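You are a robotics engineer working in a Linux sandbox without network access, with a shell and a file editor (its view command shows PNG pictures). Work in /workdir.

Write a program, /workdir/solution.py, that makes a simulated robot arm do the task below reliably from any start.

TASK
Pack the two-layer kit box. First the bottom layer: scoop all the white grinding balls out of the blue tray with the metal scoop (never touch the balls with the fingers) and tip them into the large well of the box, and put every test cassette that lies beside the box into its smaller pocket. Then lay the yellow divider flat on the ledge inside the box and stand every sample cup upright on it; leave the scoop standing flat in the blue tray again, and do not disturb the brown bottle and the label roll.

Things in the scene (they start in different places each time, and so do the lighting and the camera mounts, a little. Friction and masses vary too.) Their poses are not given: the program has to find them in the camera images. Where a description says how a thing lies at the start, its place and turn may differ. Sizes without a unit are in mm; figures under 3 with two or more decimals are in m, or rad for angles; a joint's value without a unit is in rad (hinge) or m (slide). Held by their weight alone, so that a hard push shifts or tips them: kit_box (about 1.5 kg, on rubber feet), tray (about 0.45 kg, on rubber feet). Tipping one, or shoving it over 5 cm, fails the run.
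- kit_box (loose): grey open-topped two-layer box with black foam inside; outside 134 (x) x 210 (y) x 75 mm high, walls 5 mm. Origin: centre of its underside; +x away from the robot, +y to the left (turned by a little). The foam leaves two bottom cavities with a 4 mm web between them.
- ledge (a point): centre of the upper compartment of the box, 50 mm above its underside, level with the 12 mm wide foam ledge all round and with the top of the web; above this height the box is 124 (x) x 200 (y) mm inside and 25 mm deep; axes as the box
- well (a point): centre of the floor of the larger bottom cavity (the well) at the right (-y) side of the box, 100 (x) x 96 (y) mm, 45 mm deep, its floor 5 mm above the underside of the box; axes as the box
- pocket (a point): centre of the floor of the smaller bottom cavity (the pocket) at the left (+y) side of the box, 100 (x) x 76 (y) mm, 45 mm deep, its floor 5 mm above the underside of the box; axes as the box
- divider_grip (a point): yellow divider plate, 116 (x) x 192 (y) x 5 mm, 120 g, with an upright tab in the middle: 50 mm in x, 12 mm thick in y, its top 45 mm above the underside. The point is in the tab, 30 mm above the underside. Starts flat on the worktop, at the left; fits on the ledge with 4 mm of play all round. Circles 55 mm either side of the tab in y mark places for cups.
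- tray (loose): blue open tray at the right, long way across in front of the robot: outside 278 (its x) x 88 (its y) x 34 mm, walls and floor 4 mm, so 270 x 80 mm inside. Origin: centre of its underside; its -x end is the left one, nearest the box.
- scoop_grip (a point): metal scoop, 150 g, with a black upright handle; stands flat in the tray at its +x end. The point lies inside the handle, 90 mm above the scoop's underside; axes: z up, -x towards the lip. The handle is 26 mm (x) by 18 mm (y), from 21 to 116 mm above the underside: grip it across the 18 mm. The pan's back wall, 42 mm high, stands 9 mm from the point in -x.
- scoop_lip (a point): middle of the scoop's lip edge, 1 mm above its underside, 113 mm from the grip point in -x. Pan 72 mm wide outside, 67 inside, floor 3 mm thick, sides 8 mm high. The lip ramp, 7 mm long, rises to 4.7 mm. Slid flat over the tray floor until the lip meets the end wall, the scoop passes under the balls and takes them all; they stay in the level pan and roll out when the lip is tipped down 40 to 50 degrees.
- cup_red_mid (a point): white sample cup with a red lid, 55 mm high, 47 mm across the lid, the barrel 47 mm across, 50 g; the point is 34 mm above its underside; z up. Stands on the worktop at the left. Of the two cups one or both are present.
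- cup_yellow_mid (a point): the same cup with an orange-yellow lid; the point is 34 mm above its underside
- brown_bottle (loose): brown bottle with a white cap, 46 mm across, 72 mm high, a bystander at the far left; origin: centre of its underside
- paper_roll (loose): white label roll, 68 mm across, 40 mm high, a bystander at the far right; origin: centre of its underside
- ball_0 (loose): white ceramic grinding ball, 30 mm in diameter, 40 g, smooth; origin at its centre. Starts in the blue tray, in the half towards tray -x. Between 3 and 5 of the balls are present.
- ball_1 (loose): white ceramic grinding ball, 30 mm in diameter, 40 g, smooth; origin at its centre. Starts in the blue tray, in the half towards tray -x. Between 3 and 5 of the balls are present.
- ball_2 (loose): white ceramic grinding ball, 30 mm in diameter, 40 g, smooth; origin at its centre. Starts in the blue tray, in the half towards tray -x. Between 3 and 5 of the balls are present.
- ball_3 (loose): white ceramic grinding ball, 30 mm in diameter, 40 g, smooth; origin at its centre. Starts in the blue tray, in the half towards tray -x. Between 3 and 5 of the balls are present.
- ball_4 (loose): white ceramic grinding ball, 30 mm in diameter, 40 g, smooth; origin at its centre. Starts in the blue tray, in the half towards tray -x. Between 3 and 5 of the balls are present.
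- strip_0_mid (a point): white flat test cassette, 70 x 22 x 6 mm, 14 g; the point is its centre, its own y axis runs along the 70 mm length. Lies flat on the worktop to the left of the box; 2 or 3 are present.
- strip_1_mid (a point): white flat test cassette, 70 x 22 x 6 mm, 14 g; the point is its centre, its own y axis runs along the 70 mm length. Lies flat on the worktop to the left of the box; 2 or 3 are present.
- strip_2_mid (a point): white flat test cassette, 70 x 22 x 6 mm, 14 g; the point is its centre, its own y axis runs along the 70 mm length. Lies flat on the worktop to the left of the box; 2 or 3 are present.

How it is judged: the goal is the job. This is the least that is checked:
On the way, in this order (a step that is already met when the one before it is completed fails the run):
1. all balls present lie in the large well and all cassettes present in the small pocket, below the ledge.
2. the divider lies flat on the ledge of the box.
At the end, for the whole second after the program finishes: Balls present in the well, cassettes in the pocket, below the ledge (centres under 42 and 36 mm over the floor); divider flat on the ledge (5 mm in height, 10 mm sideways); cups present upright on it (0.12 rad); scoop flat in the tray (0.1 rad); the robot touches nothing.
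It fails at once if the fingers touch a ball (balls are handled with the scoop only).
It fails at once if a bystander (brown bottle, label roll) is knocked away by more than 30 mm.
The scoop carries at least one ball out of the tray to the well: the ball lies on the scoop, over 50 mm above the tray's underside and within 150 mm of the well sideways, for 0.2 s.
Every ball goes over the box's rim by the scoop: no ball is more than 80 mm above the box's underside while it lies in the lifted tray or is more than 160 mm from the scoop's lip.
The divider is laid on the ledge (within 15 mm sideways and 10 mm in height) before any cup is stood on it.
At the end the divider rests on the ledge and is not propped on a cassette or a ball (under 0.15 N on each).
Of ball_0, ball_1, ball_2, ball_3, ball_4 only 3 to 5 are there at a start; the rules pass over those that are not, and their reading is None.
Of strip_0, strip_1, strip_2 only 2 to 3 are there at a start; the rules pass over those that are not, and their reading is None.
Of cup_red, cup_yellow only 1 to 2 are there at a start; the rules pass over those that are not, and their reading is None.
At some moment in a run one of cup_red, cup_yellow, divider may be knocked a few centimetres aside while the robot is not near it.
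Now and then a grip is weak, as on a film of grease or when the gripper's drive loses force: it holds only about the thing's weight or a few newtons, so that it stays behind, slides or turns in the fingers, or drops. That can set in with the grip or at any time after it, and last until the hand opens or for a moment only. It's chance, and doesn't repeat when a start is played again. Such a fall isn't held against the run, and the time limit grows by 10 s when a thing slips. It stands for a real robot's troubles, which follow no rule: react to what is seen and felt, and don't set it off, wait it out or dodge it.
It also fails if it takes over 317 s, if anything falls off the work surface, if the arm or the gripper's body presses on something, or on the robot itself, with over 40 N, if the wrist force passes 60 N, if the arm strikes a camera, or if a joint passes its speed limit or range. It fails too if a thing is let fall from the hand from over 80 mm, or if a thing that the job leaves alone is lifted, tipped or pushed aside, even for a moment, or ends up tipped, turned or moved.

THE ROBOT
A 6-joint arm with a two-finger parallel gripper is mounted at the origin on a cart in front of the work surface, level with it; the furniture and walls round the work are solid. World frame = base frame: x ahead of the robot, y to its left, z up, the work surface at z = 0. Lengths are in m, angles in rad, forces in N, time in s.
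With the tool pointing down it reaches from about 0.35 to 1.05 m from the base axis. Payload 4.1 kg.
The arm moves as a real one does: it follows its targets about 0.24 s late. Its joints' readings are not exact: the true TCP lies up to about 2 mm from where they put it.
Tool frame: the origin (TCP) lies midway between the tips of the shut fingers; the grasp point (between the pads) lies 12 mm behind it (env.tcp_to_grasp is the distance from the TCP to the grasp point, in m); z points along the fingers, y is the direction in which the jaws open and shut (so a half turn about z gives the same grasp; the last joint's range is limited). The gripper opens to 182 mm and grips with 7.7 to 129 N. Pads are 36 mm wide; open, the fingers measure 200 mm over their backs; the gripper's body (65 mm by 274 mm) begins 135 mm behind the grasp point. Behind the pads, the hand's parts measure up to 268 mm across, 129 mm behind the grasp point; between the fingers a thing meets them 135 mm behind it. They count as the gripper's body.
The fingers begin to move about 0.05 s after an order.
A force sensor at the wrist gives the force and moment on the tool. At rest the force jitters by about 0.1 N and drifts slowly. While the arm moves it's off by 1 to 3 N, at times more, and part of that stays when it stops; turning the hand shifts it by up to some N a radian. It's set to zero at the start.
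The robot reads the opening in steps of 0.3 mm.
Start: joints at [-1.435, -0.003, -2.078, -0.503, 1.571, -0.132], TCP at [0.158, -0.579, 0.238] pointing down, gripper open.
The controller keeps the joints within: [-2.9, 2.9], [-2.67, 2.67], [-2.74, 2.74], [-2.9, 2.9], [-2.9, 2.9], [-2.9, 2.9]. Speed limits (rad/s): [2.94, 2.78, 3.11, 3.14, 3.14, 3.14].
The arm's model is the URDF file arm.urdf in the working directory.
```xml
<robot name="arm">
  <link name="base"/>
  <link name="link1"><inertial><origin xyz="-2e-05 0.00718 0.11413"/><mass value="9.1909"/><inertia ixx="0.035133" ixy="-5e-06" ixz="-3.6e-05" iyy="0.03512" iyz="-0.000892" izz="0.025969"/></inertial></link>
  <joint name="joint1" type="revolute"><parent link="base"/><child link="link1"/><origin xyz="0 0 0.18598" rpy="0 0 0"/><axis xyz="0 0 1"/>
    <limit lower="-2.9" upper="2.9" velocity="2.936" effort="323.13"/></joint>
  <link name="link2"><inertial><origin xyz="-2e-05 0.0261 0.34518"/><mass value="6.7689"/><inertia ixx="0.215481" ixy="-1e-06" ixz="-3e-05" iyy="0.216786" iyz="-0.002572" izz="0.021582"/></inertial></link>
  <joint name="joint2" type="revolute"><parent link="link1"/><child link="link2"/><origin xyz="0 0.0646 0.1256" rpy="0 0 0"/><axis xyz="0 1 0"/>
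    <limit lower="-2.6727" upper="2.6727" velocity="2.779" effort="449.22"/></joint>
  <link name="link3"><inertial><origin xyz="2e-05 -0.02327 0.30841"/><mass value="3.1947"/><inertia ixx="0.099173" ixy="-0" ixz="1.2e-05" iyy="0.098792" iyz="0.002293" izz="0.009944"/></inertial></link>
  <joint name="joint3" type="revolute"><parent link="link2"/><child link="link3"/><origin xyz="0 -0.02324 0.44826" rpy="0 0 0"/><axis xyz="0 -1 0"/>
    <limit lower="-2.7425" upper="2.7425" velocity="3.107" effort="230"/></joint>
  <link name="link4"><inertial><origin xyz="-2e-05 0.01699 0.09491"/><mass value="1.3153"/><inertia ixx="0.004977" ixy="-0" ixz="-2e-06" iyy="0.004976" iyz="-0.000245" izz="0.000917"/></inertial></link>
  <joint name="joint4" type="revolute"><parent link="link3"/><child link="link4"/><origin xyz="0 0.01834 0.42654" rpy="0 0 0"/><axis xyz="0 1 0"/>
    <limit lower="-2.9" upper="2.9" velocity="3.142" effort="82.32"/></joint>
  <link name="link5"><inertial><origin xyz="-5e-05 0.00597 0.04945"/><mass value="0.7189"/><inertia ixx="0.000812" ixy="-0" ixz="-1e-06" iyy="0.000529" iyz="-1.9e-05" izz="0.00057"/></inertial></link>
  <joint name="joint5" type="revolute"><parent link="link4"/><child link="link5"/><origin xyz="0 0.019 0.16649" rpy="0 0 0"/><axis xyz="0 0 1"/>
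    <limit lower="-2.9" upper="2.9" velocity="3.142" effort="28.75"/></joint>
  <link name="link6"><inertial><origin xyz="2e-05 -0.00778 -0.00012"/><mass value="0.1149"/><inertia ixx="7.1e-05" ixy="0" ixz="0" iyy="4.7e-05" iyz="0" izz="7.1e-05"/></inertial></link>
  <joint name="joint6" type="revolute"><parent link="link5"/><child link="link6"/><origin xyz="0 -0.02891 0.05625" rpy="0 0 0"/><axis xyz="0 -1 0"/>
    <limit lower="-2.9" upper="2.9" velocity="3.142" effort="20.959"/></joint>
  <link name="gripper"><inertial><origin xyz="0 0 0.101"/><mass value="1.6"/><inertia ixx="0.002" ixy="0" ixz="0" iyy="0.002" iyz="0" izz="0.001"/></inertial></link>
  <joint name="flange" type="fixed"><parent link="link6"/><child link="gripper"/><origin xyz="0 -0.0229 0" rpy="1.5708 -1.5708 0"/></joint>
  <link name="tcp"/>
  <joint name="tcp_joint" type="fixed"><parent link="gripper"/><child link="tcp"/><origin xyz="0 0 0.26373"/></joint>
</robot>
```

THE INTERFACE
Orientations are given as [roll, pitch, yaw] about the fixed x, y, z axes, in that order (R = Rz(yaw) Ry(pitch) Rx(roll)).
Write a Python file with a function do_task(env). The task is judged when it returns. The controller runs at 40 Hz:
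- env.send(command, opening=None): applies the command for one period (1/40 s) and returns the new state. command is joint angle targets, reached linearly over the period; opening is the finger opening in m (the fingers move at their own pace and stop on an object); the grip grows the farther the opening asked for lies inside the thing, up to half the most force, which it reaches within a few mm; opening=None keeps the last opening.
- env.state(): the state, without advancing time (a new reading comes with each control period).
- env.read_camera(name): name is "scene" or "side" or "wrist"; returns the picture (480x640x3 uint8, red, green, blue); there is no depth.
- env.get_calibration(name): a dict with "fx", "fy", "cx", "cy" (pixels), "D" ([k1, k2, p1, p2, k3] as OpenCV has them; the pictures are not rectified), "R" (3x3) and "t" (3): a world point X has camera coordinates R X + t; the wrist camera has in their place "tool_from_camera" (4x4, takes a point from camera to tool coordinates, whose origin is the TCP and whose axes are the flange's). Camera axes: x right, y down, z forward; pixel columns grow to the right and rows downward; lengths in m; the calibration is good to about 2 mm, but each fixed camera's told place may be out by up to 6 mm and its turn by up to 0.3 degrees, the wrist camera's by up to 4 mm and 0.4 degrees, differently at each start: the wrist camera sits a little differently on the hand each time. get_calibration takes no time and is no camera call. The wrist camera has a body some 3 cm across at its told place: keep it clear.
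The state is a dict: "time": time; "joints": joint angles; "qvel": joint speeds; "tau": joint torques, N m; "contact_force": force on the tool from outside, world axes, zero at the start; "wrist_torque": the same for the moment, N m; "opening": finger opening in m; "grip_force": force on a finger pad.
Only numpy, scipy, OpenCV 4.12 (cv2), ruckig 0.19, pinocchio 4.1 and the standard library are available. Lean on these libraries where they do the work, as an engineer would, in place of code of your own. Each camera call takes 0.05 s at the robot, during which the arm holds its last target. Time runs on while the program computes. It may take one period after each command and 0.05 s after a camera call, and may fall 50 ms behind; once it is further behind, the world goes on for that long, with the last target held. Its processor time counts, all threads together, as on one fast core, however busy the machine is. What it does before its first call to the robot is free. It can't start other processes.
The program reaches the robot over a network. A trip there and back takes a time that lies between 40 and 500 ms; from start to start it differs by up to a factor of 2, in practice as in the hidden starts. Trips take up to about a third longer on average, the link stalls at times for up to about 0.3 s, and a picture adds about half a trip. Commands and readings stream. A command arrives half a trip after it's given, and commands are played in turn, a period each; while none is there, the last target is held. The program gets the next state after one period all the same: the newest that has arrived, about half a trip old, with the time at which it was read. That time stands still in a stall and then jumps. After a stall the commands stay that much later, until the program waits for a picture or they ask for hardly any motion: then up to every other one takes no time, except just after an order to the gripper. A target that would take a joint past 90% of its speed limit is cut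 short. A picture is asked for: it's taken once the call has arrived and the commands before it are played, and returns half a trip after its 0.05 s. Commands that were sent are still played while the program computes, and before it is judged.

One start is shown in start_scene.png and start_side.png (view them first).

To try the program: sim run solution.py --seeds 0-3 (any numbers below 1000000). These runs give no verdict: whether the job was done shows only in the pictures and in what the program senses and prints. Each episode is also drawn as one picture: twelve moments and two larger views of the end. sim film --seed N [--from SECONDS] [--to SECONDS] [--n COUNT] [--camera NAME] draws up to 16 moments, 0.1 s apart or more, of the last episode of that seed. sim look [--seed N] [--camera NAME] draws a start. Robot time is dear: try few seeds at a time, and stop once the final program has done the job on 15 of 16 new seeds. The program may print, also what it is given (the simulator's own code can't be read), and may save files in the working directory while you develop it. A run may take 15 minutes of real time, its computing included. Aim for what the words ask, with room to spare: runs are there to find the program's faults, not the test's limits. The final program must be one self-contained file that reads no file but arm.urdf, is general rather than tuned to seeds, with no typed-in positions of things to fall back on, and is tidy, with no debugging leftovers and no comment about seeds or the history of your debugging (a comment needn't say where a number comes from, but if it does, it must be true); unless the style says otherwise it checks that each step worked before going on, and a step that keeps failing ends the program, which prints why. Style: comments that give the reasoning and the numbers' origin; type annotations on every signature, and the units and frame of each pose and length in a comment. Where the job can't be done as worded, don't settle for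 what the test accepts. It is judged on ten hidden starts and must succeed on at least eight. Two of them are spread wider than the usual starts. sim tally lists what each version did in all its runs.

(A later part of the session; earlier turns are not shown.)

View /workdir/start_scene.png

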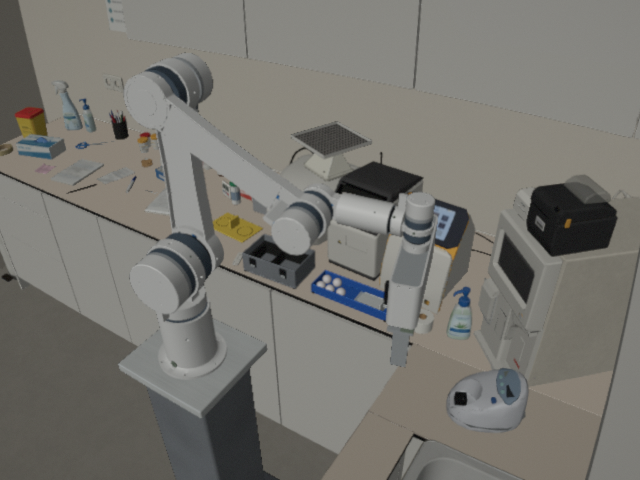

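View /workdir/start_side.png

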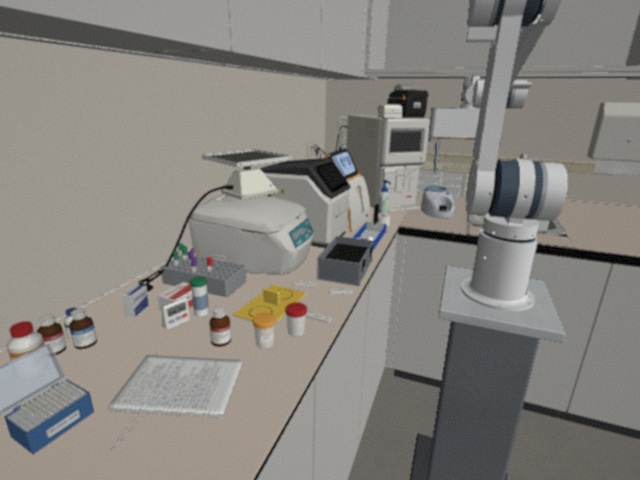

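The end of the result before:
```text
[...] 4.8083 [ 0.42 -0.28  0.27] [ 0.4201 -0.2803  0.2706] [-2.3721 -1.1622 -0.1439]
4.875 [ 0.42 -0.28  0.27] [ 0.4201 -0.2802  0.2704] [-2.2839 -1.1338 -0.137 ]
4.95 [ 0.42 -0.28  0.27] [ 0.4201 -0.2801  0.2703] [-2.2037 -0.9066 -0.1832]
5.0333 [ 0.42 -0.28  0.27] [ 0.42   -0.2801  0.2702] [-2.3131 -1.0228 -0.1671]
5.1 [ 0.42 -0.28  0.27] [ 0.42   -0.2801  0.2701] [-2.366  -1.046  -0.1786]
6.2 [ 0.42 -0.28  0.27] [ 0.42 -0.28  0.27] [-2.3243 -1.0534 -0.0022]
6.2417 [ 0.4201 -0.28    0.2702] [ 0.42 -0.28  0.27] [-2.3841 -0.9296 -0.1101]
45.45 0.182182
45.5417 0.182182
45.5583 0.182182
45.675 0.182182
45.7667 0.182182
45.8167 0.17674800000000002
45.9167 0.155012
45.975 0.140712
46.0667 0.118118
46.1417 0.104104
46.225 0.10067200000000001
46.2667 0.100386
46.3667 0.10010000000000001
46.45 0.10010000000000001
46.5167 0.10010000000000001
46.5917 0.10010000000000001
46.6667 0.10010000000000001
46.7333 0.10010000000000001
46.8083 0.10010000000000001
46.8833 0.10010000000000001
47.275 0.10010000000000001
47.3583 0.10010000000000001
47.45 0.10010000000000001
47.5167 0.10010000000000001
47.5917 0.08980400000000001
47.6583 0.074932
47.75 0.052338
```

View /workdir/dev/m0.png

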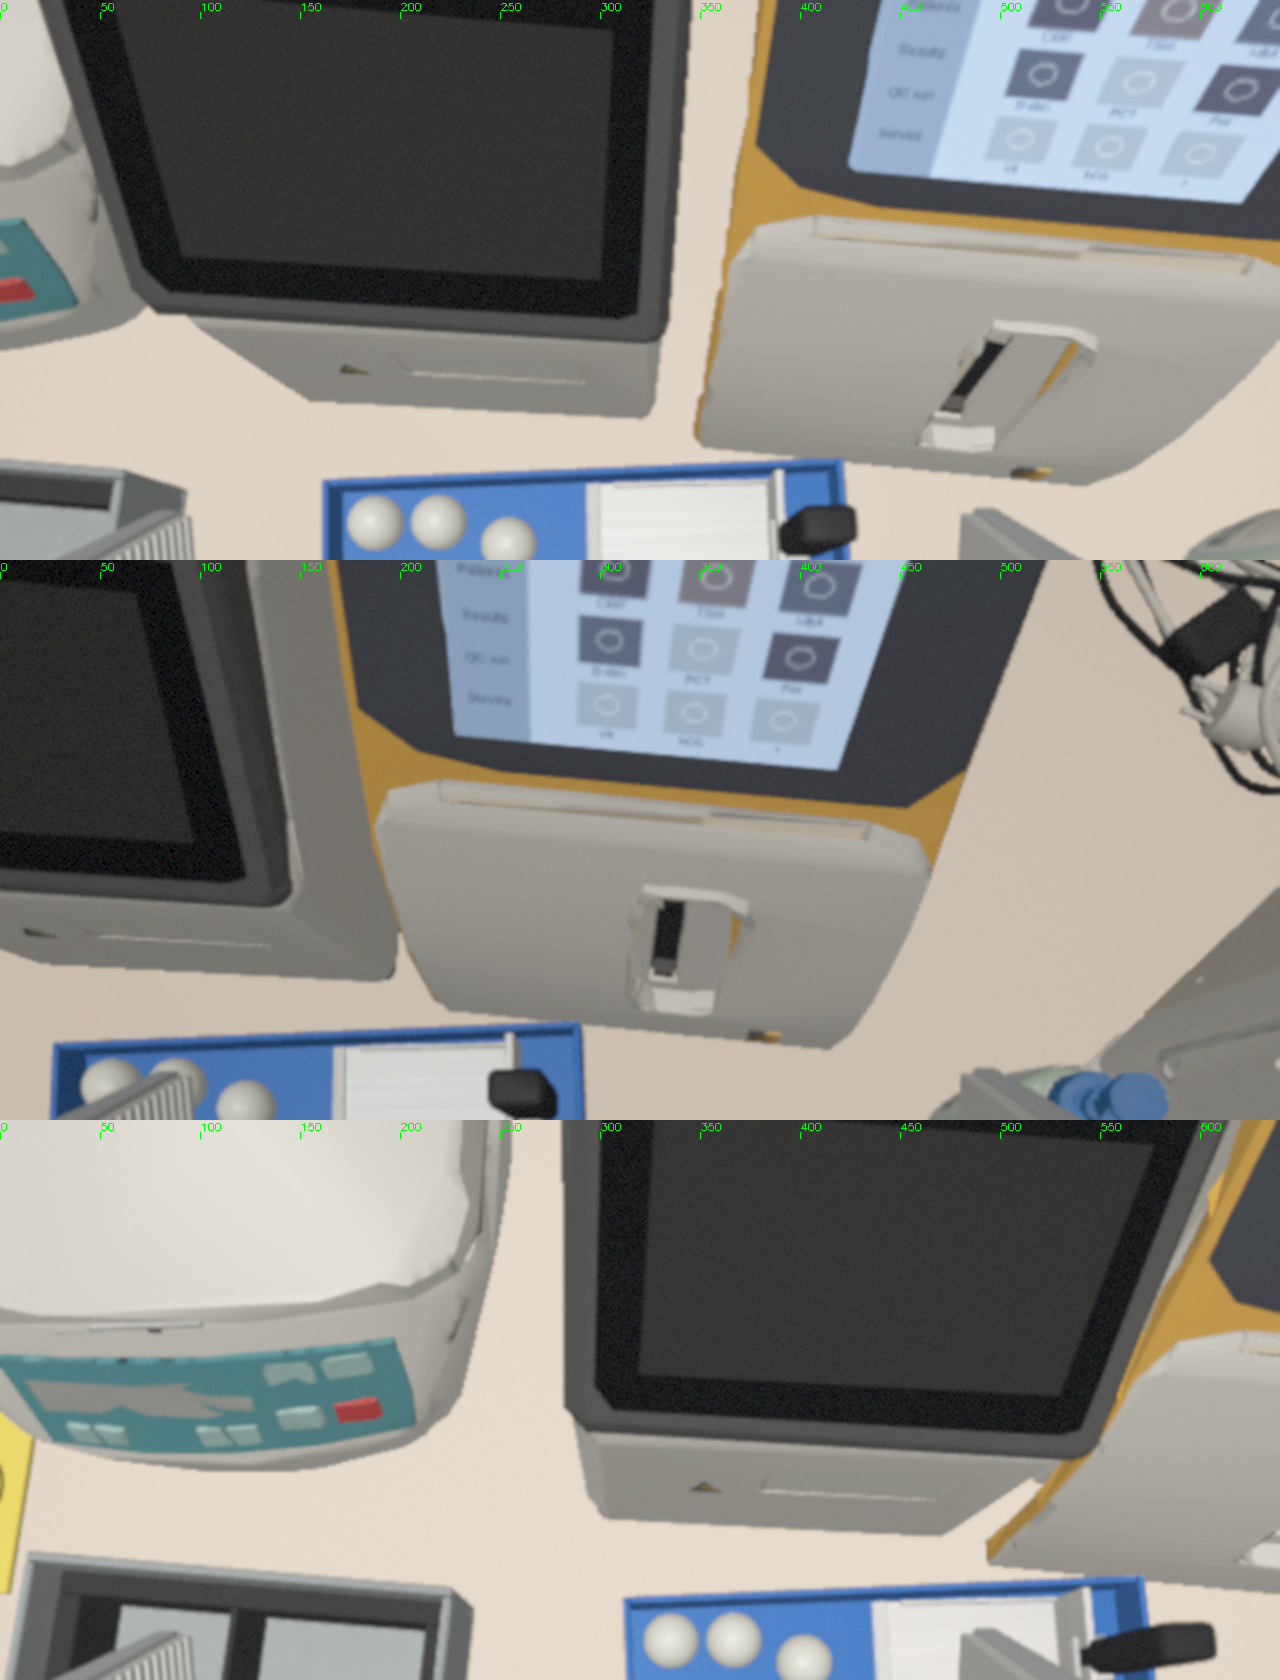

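```bash
cd /workdir; cat > dev/tri2.py <<'E'
import sys; sys.path.insert(0,'dev')
from lib import *
np.set_printoptions(precision=4,suppress=True)
d=pickle.load(open('dev/p1_52248.pkl','rb'));S=d['shots'];c=d['cal']['wrist']
K=np.array([[c['fx'],0,c['cx']],[0,c['fy'],c['cy']],[0,0,1]])
def ray(i,uv,tool=False):
    T=(np.eye(4) if tool else fk(S[i][2]['joints']))@c['tool_from_camera'];p=cv2.undistortPoints(np.array([[uv]],float),K,c['D'])[0,0]
    v=T[:3,:3]@np.r_[p,1];return T[:3,3],v/np.linalg.norm(v)
def tri(*obs):
    A=0;b=0
    for u,v in obs:
        i=3+int(v//560);o,r=ray(i,(u/2,(v%560)/2));P=np.eye(3)-np.outer(r,r);A=A+P;b=b+P@o
    return np.linalg.solve(A,b)
if __name__=='__main__':
  print('white scr BR',tri((600,278),(193,842),(1060,1396)))
  print('white scr TR',tri((613,30),(140,593),(1154,1143)))
  print('white scr BL',tri((181,256),(640,1375)))
  print('white bezel BR',tri((655,340),(280,905),(1085,1458)))
  print('or scr BL',tri((850,170),(455,735)),'BR',tri((1241,203),(837,769)))
  print('or ddim',tri((1043,73),(609,640)),'CRP',tri((1072,3),(615,570)),'hba/fer',tri((1240,90),(800,657)),tri((1178,10),(716,577)))
  print('or lip',tri((815,217),(440,781)),tri((1248,258),(868,824)))
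  print('or corner',tri((757,147),(358,708),(1209,1260)))
  print('handle',tri((838,525),(524,1092),(1200,1640)))
  for nm,i,uv,y in [('pad tip near',15,(1184-1000,1217-960),-.05),('pad base',15,(127,311),-.05),('pad base out',15,(118,311),None),('finger root',15,(20,360),None),('tip out',15,(172,257),None),('R root',15,(500,350),None),('R pad',15,(427,311),None),('R padout',15,(435,311),None),('Rtip',15,(400,256),None),('Rtip',15,(412,256),None)]:
    o,r=ray(i,uv,True);print(nm,o+r*(0.018-o[0])/r[0])
E
python dev/tri2.py; python - <<'E'
import pickle,cv2,numpy as np
S=pickle.load(open('/workdir/dev/p1_52248.pkl','rb'))['shots']
g=lambda im:(255*(im/255.)**.7).astype('u1')
cv2.imwrite('/workdir/dev/z.png',np.vstack([cv2.resize(g(S[i][1][230:390]),None,fx=3,fy=3,interpolation=cv2.INTER_CUBIC) for i in (15,16,17)])[...,::-1])
E
```

View /workdir/dev/z.png

```text
white scr BR [ 0.5557 -0.2813  0.2346]
white scr TR [ 0.6117 -0.2874  0.2946]
white scr BL [ 0.5644 -0.1356  0.2336]
white bezel BR [ 0.5419 -0.3014  0.2045]
or scr BL [ 0.5961 -0.3702  0.2317] BR [ 0.5826 -0.5057  0.2331]
or ddim [ 0.6129 -0.4259  0.2662] CRP [ 0.6254 -0.4282  0.2848] hba/fer [ 0.6062 -0.4878  0.267 ] [ 0.6218 -0.4593  0.2865]
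or lip [ 0.5875 -0.3612  0.2106] [ 0.5718 -0.5219  0.2075]
or corner [ 0.605  -0.3364  0.2336]
handle [ 0.4812 -0.3845  0.1189]
pad tip near [ 0.018  -0.0449 -0.0201]
pad base [ 0.018  -0.0448 -0.0904]
pad base out [ 0.018  -0.0475 -0.0904]
finger root [ 0.018  -0.058  -0.1253]
tip out [ 0.018  -0.0502 -0.02  ]
R root [ 0.018   0.0604 -0.1199]
R pad [ 0.018   0.0479 -0.0908]
R padout [ 0.018   0.0504 -0.0908]
Rtip [ 0.018   0.0507 -0.0185]
Rtip [ 0.018   0.056  -0.0185]
```

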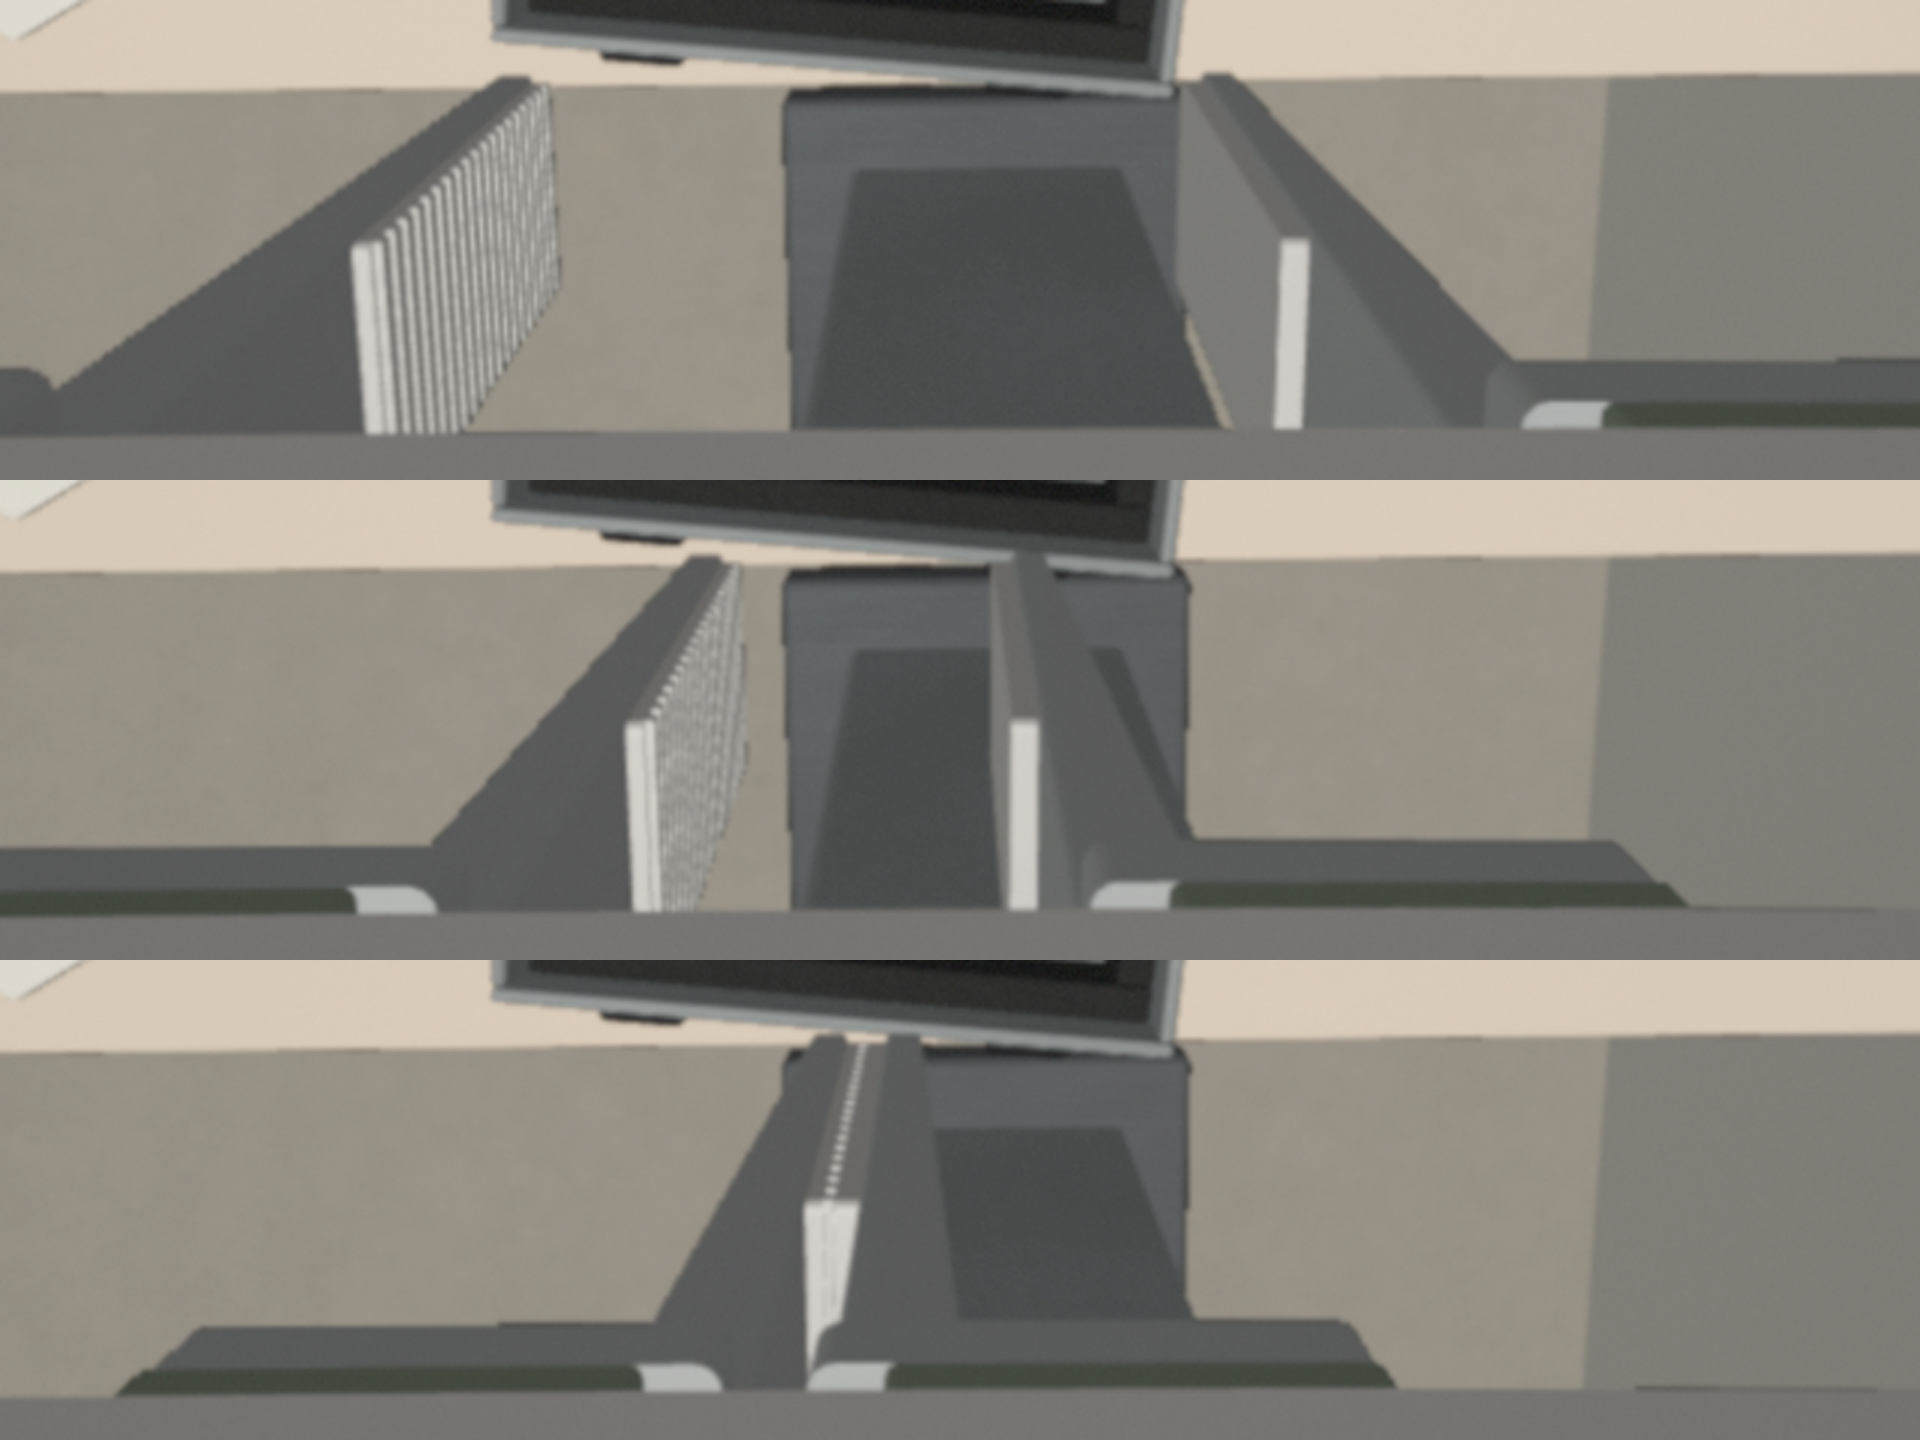

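```bash
cd /workdir; cat dev/lib.py > dev/p2.py; cat >> dev/p2.py <<'E'
def probe(a,T,dist,v,thr,lat=None):
    a.wait(.8);f0=np.mean([s['contact_force'] for q,s in a.log[-8:]],0);n0=len(a.log)
    for i in range(int(dist/v*40)):
        P=T.copy();P[2,3]-=v*i/40;s=a.send(ik(P,a.q))
        if abs(s['contact_force'][2]-f0[2])>thr:break
    a.wait(1.2)
    print('probe')
    for q,s in a.log[n0:][-90::4]:print(s['time'],fk(q)[2,3].round(4),fk(s['joints'])[:3,3].round(4),(s['contact_force']-f0).round(1))
    a.move(T,1.0)
def do_task(env):
    a=A(env);h=np.pi/2
    a.move(pose(.40,-.30,.30,-.6),2.5)
    for p in [(.44,-.28,.3,0),(.44,.05,.3,0),(.5,.38,.3,0),(.55,.25,.3,0),(.55,.05,.3,0),(.46,.08,.15,0),(.46,.08,.22,h),(.46,.08,.22,-h)]:
        a.move(pose(*p),2.0 if abs(p[3])<1 else 3);a.wait(.7);a.shot()
    a.move(pose(.45,-.22,.3,0),2.5);a.wait(.5,0)
    T=pose(.575,-.22,.285,0);a.move(T,1.5)
    probe(a,T,.05,.006,3)
    a.move(pose(.45,-.22,.3,0),1.5)
    a.move(pose(.392,-.2,.3,0),1.0)
    T=pose(.392,-.2,.012,0);a.move(T,2.5)
    probe(a,T,.017,.004,2)
    a.save('dev/p2.pkl')
E
sim run dev/p2.py --seeds 1;python dev/mont.py dev/p2.pkl; for s in 4 5 6 7 8 9 10 11 12 13 14 15; do sim look --seed $s --camera side; done >/dev/null; python - <<'E'
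import cv2,sys;sys.path.insert(0,'dev')
from mont import mont
mont([cv2.resize(cv2.imread('pics/look_%d.png'%i)[190:380,180:420,::-1],None,fx=2,fy=2,interpolation=cv2.INTER_CUBIC) for i in range(6,18)],'dev/z.png',4)
E
```

View /workdir/dev/m0.png

View /workdir/dev/z.png

```text
seed 1: stopped at 45.92 s: the force at the wrist passed 60 N (45.92 s)
  peaks (forces smoothed over 0.04 s; joint_speed as a share of its limit): {'wrist_N': 80.55, 'joint_speed': 0.61}
  printed:
    probe
    37.75 0.2651 [ 0.575 -0.22   0.268] [ 0.3  0.1 -0.1]
    37.8417 0.2645 [ 0.575  -0.22    0.2674] [0.1 0.1 0.2]
    37.9417 0.2639 [ 0.575  -0.22    0.2668] [-0.1  0.4  0.2]
    38.05 0.2633 [ 0.575  -0.22    0.2661] [0.2 0.4 0.1]
    38.15 0.2627 [ 0.575  -0.22    0.2655] [0.2 0.4 0.1]
    38.2417 0.2621 [ 0.575 -0.22   0.265] [ 0.4  0.2 -0.1]
    38.3333 0.2615 [ 0.575  -0.22    0.2644] [ 0.3 -0.   0.1]
    38.4333 0.2609 [ 0.575  -0.22    0.2638] [ 0.3 -0.   0.1]
    38.525 0.2603 [ 0.575  -0.22    0.2633] [0.3 0.  0.2]
    38.65 0.2597 [ 0.575  -0.22    0.2626] [0.5 0.3 0.1]
    38.7333 0.2591 [ 0.5751 -0.22    0.2622] [-0.4  0.6  2.5]
    38.8333 0.2589 [ 0.5753 -0.2201  0.2619] [-2.5  1.8  6. ]
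    38.95 0.2589 [ 0.5754 -0.2202  0.2617] [-6.6  4.2 11.9]
    39.0333 0.2589 [ 0.5755 -0.2203  0.2616] [-10.    6.2  16.3]
    39.1417 0.2589 [ 0.5757 -0.2203  0.2614] [-14.3   8.6  22. ]
    39.2417 0.2589 [ 0.5757 -0.2203  0.2613] [-16.4  10.   24.7]
    39.3417 0.2589 [ 0.5757 -0.2203  0.2613] [-17.1  10.5  25.7]
    39.45 0.2589 [ 0.5758 -0.2203  0.2613] [-17.7  10.8  26.2]
    39.5167 0.2589 [ 0.5758 -0.2203  0.2613] [-17.8  10.7  26.4]
    39.65 0.2589 [ 0.5758 -0.2204  0.2613] [-17.9  10.9  26.5]
    39.7167 0.2589 [ 0.5758 -0.2203  0.2613] [-17.9  10.9  26.6]
    39.8333 0.2589 [ 0.5758 -0.2204  0.2613] [-18.   11.   26.6]
    39.85 0.2589 [ 0.5758 -0.2204  0.2613] [-17.9  10.9  26.6]
seed 1 drawn, picture: /workdir/pics/film_3_1.png
1 run
Traceback (most recent call last):
  File "/workdir/dev/mont.py", line 7, in <module>
    d=pickle.load(open(sys.argv[1],'rb'));ims=[s[1] for s in d['shots']]
                  ~~~~^^^^^^^^^^^^^^^^^^
FileNotFoundError: [Errno 2] No such file or directory: 'dev/p2.pkl'
```

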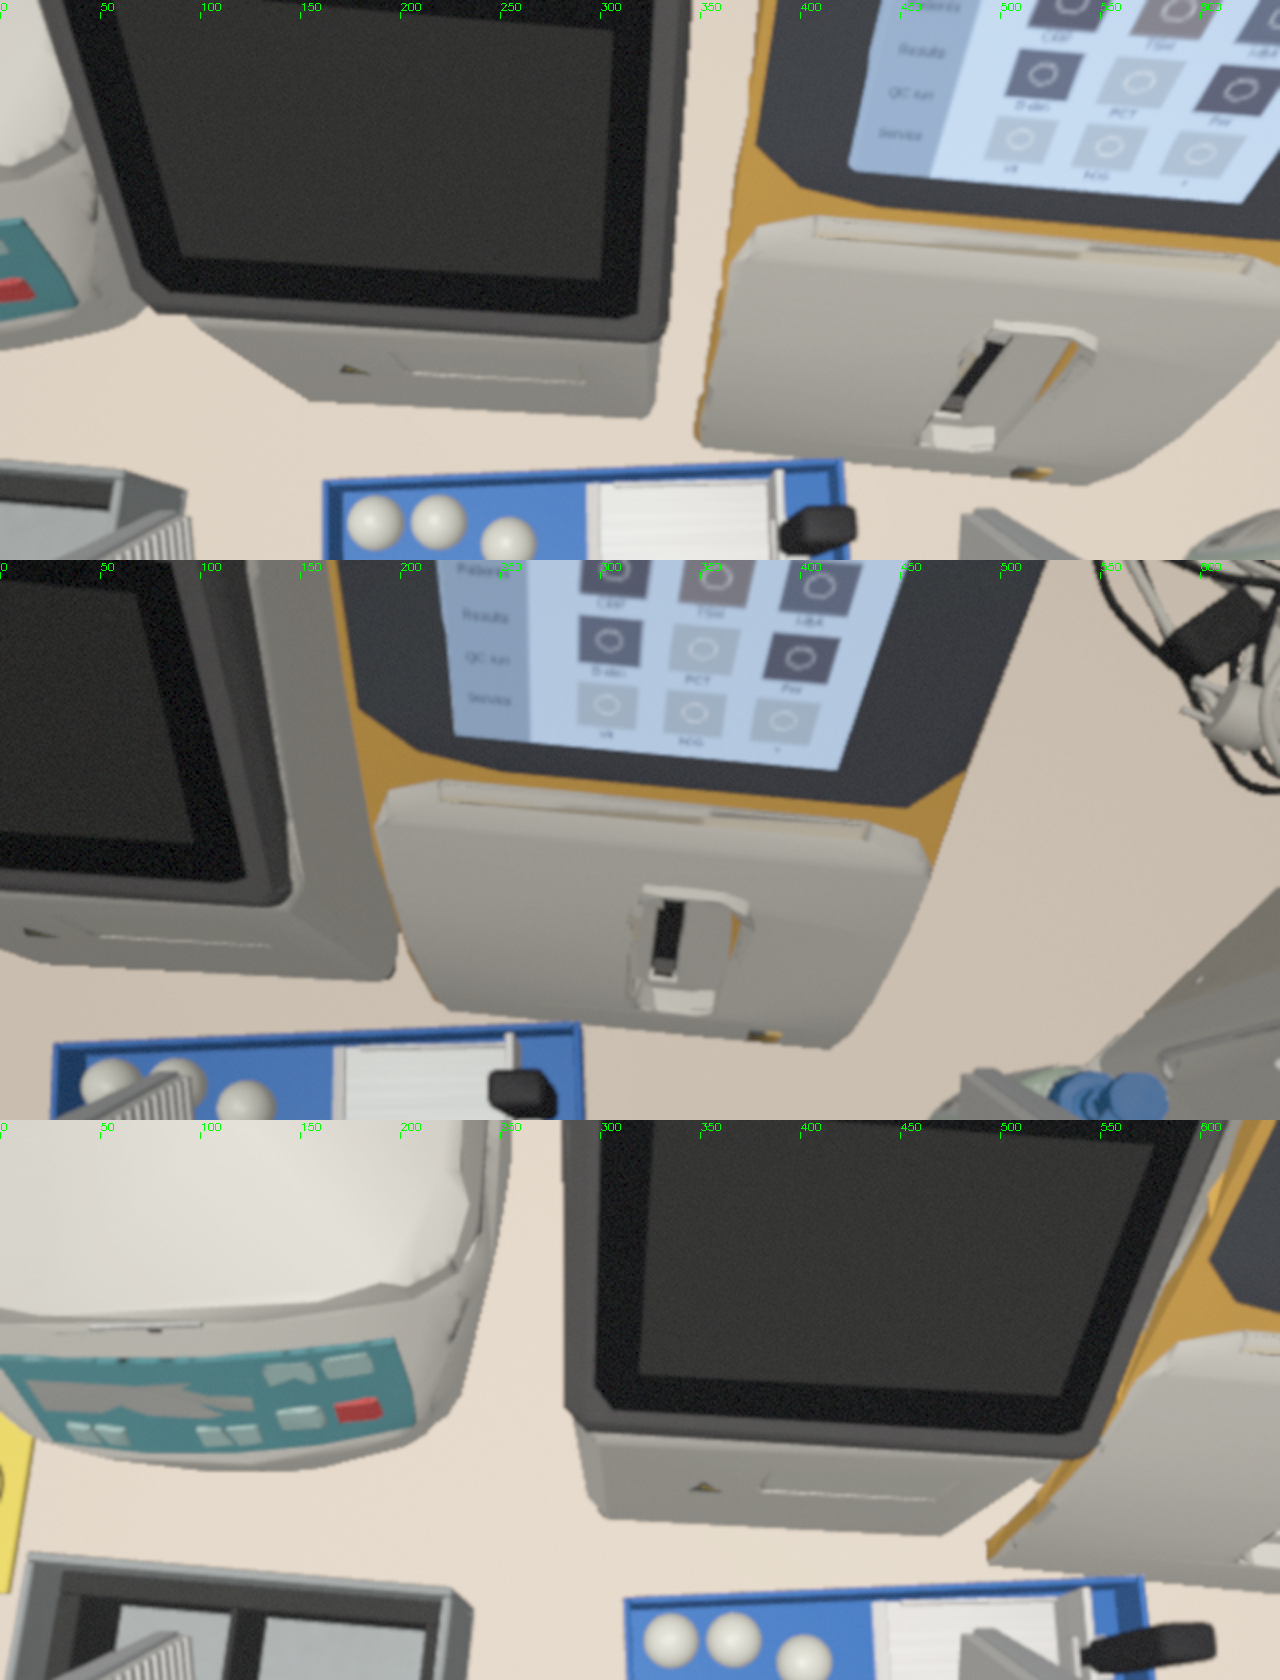

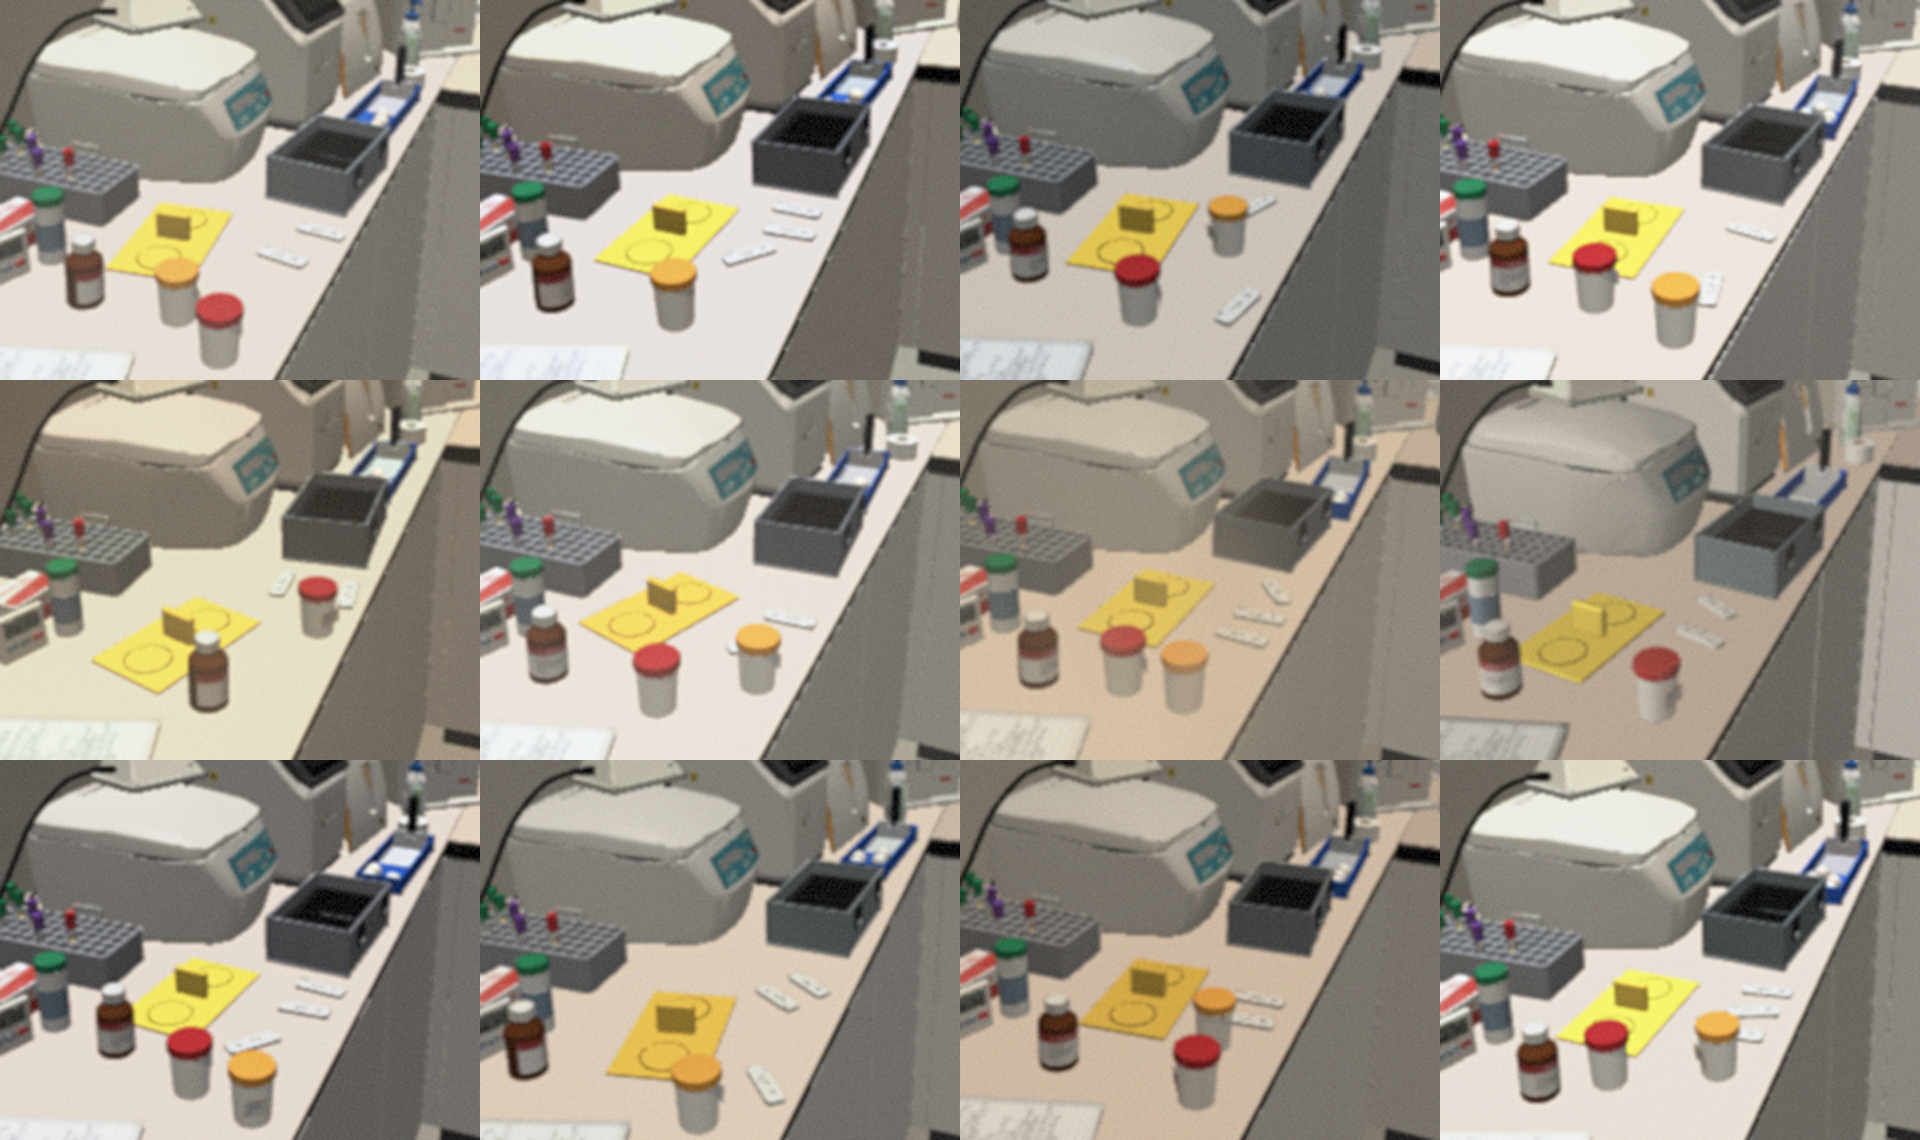

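View /workdir/pics/film_3_1.png

```bash
cd /workdir; cat dev/lib.py > dev/p3.py; cat >> dev/p3.py <<'E'
def do_task(env):
    a=A(env);h=np.pi/2
    a.move(pose(.40,-.30,.28,-.6),1.8)
    for p,t in [((.45,-.26,.25,0),1),((.47,.06,.25,0),1.2),((.53,.38,.27,0),1.2),((.46,.33,.12,0),1.2),((.46,.06,.2,-h),2),((.46,.06,.2,h),3)]:
        a.move(pose(*p),t);a.wait(.6);a.shot()
    a.save('dev/p3_%d.pkl'%int(env.get_calibration('wrist')['fx']*100))
    print(env.get_calibration('wrist')['fx'])
E
sim run dev/p3.py --seeds 5;sim run dev/p3.py --seeds 8;sim run dev/p3.py --seeds 11; python - <<'E'
import cv2,sys,glob,pickle;sys.path.insert(0,'dev')
from mont import mont
D=[pickle.load(open(f,'rb'))['shots'] for f in sorted(glob.glob('dev/p3_*.pkl'))]
mont([d[i][1] for i in range(4) for d in D],'dev/z.png',3)
E
```

View /workdir/dev/z.png

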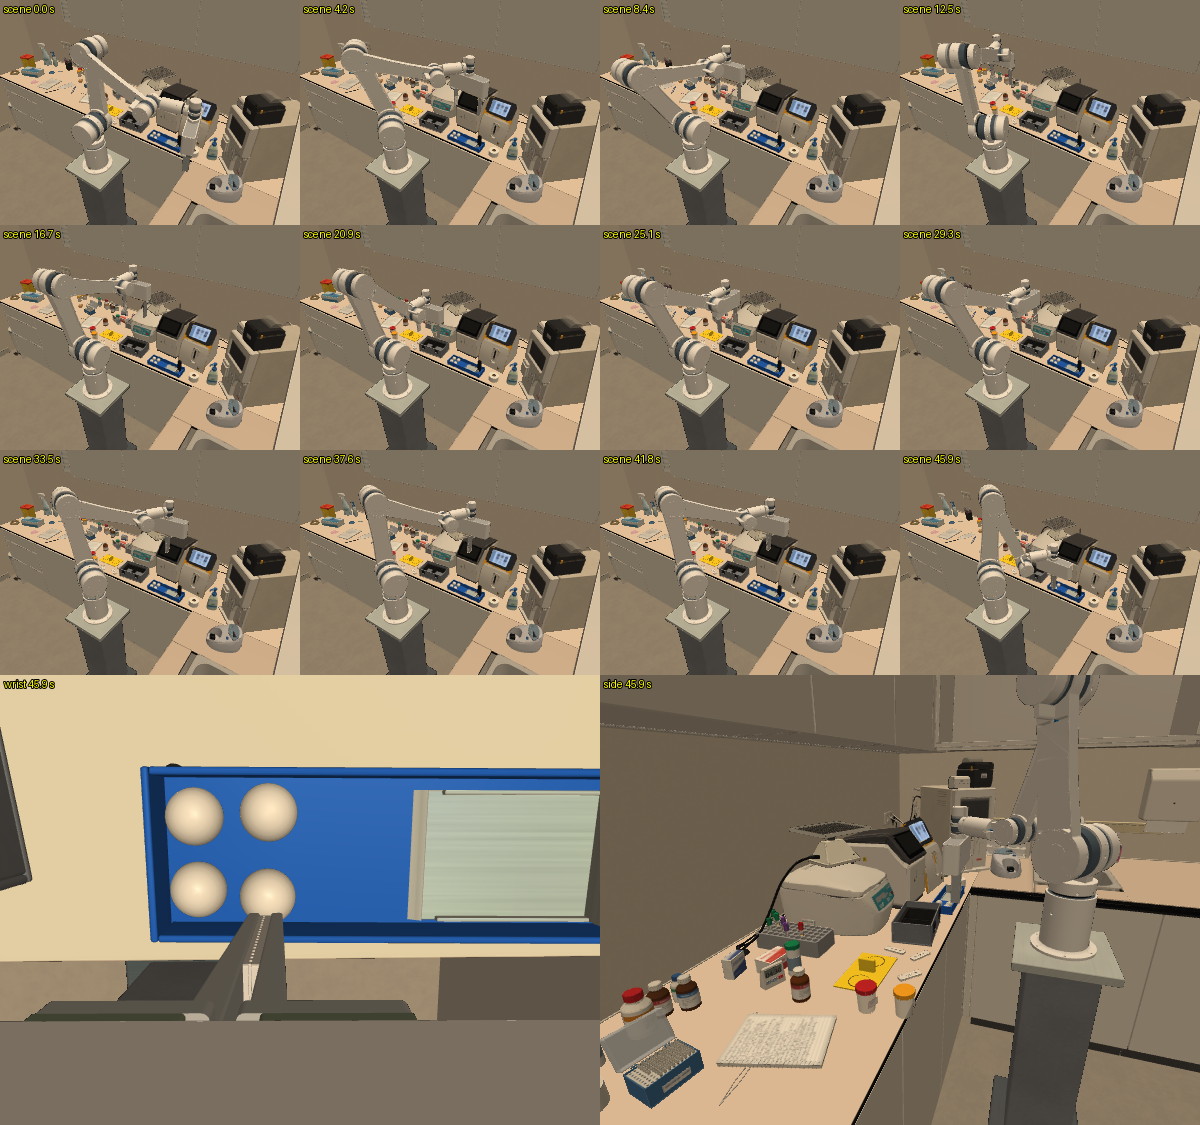

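```text
seed 5: ran (18.01 s)
  peaks (forces smoothed over 0.04 s; joint_speed as a share of its limit): {'wrist_N': 1.95, 'joint_speed': 0.61}
  printed:
    522.4879244595879
seed 5 drawn, picture: /workdir/pics/film_4_5.png
1 run
seed 8: ran (17.72 s)
  peaks (forces smoothed over 0.04 s; joint_speed as a share of its limit): {'wrist_N': 1.99, 'joint_speed': 0.61}
  printed:
    522.4879244595879
seed 8 drawn, picture: /workdir/pics/film_5_8.png
1 run
seed 11: ran (18.22 s)
  peaks (forces smoothed over 0.04 s; joint_speed as a share of its limit): {'wrist_N': 1.97, 'joint_speed': 0.61}
  printed:
    522.4879244595879
seed 11 drawn, picture: /workdir/pics/film_6_11.png
1 run
```

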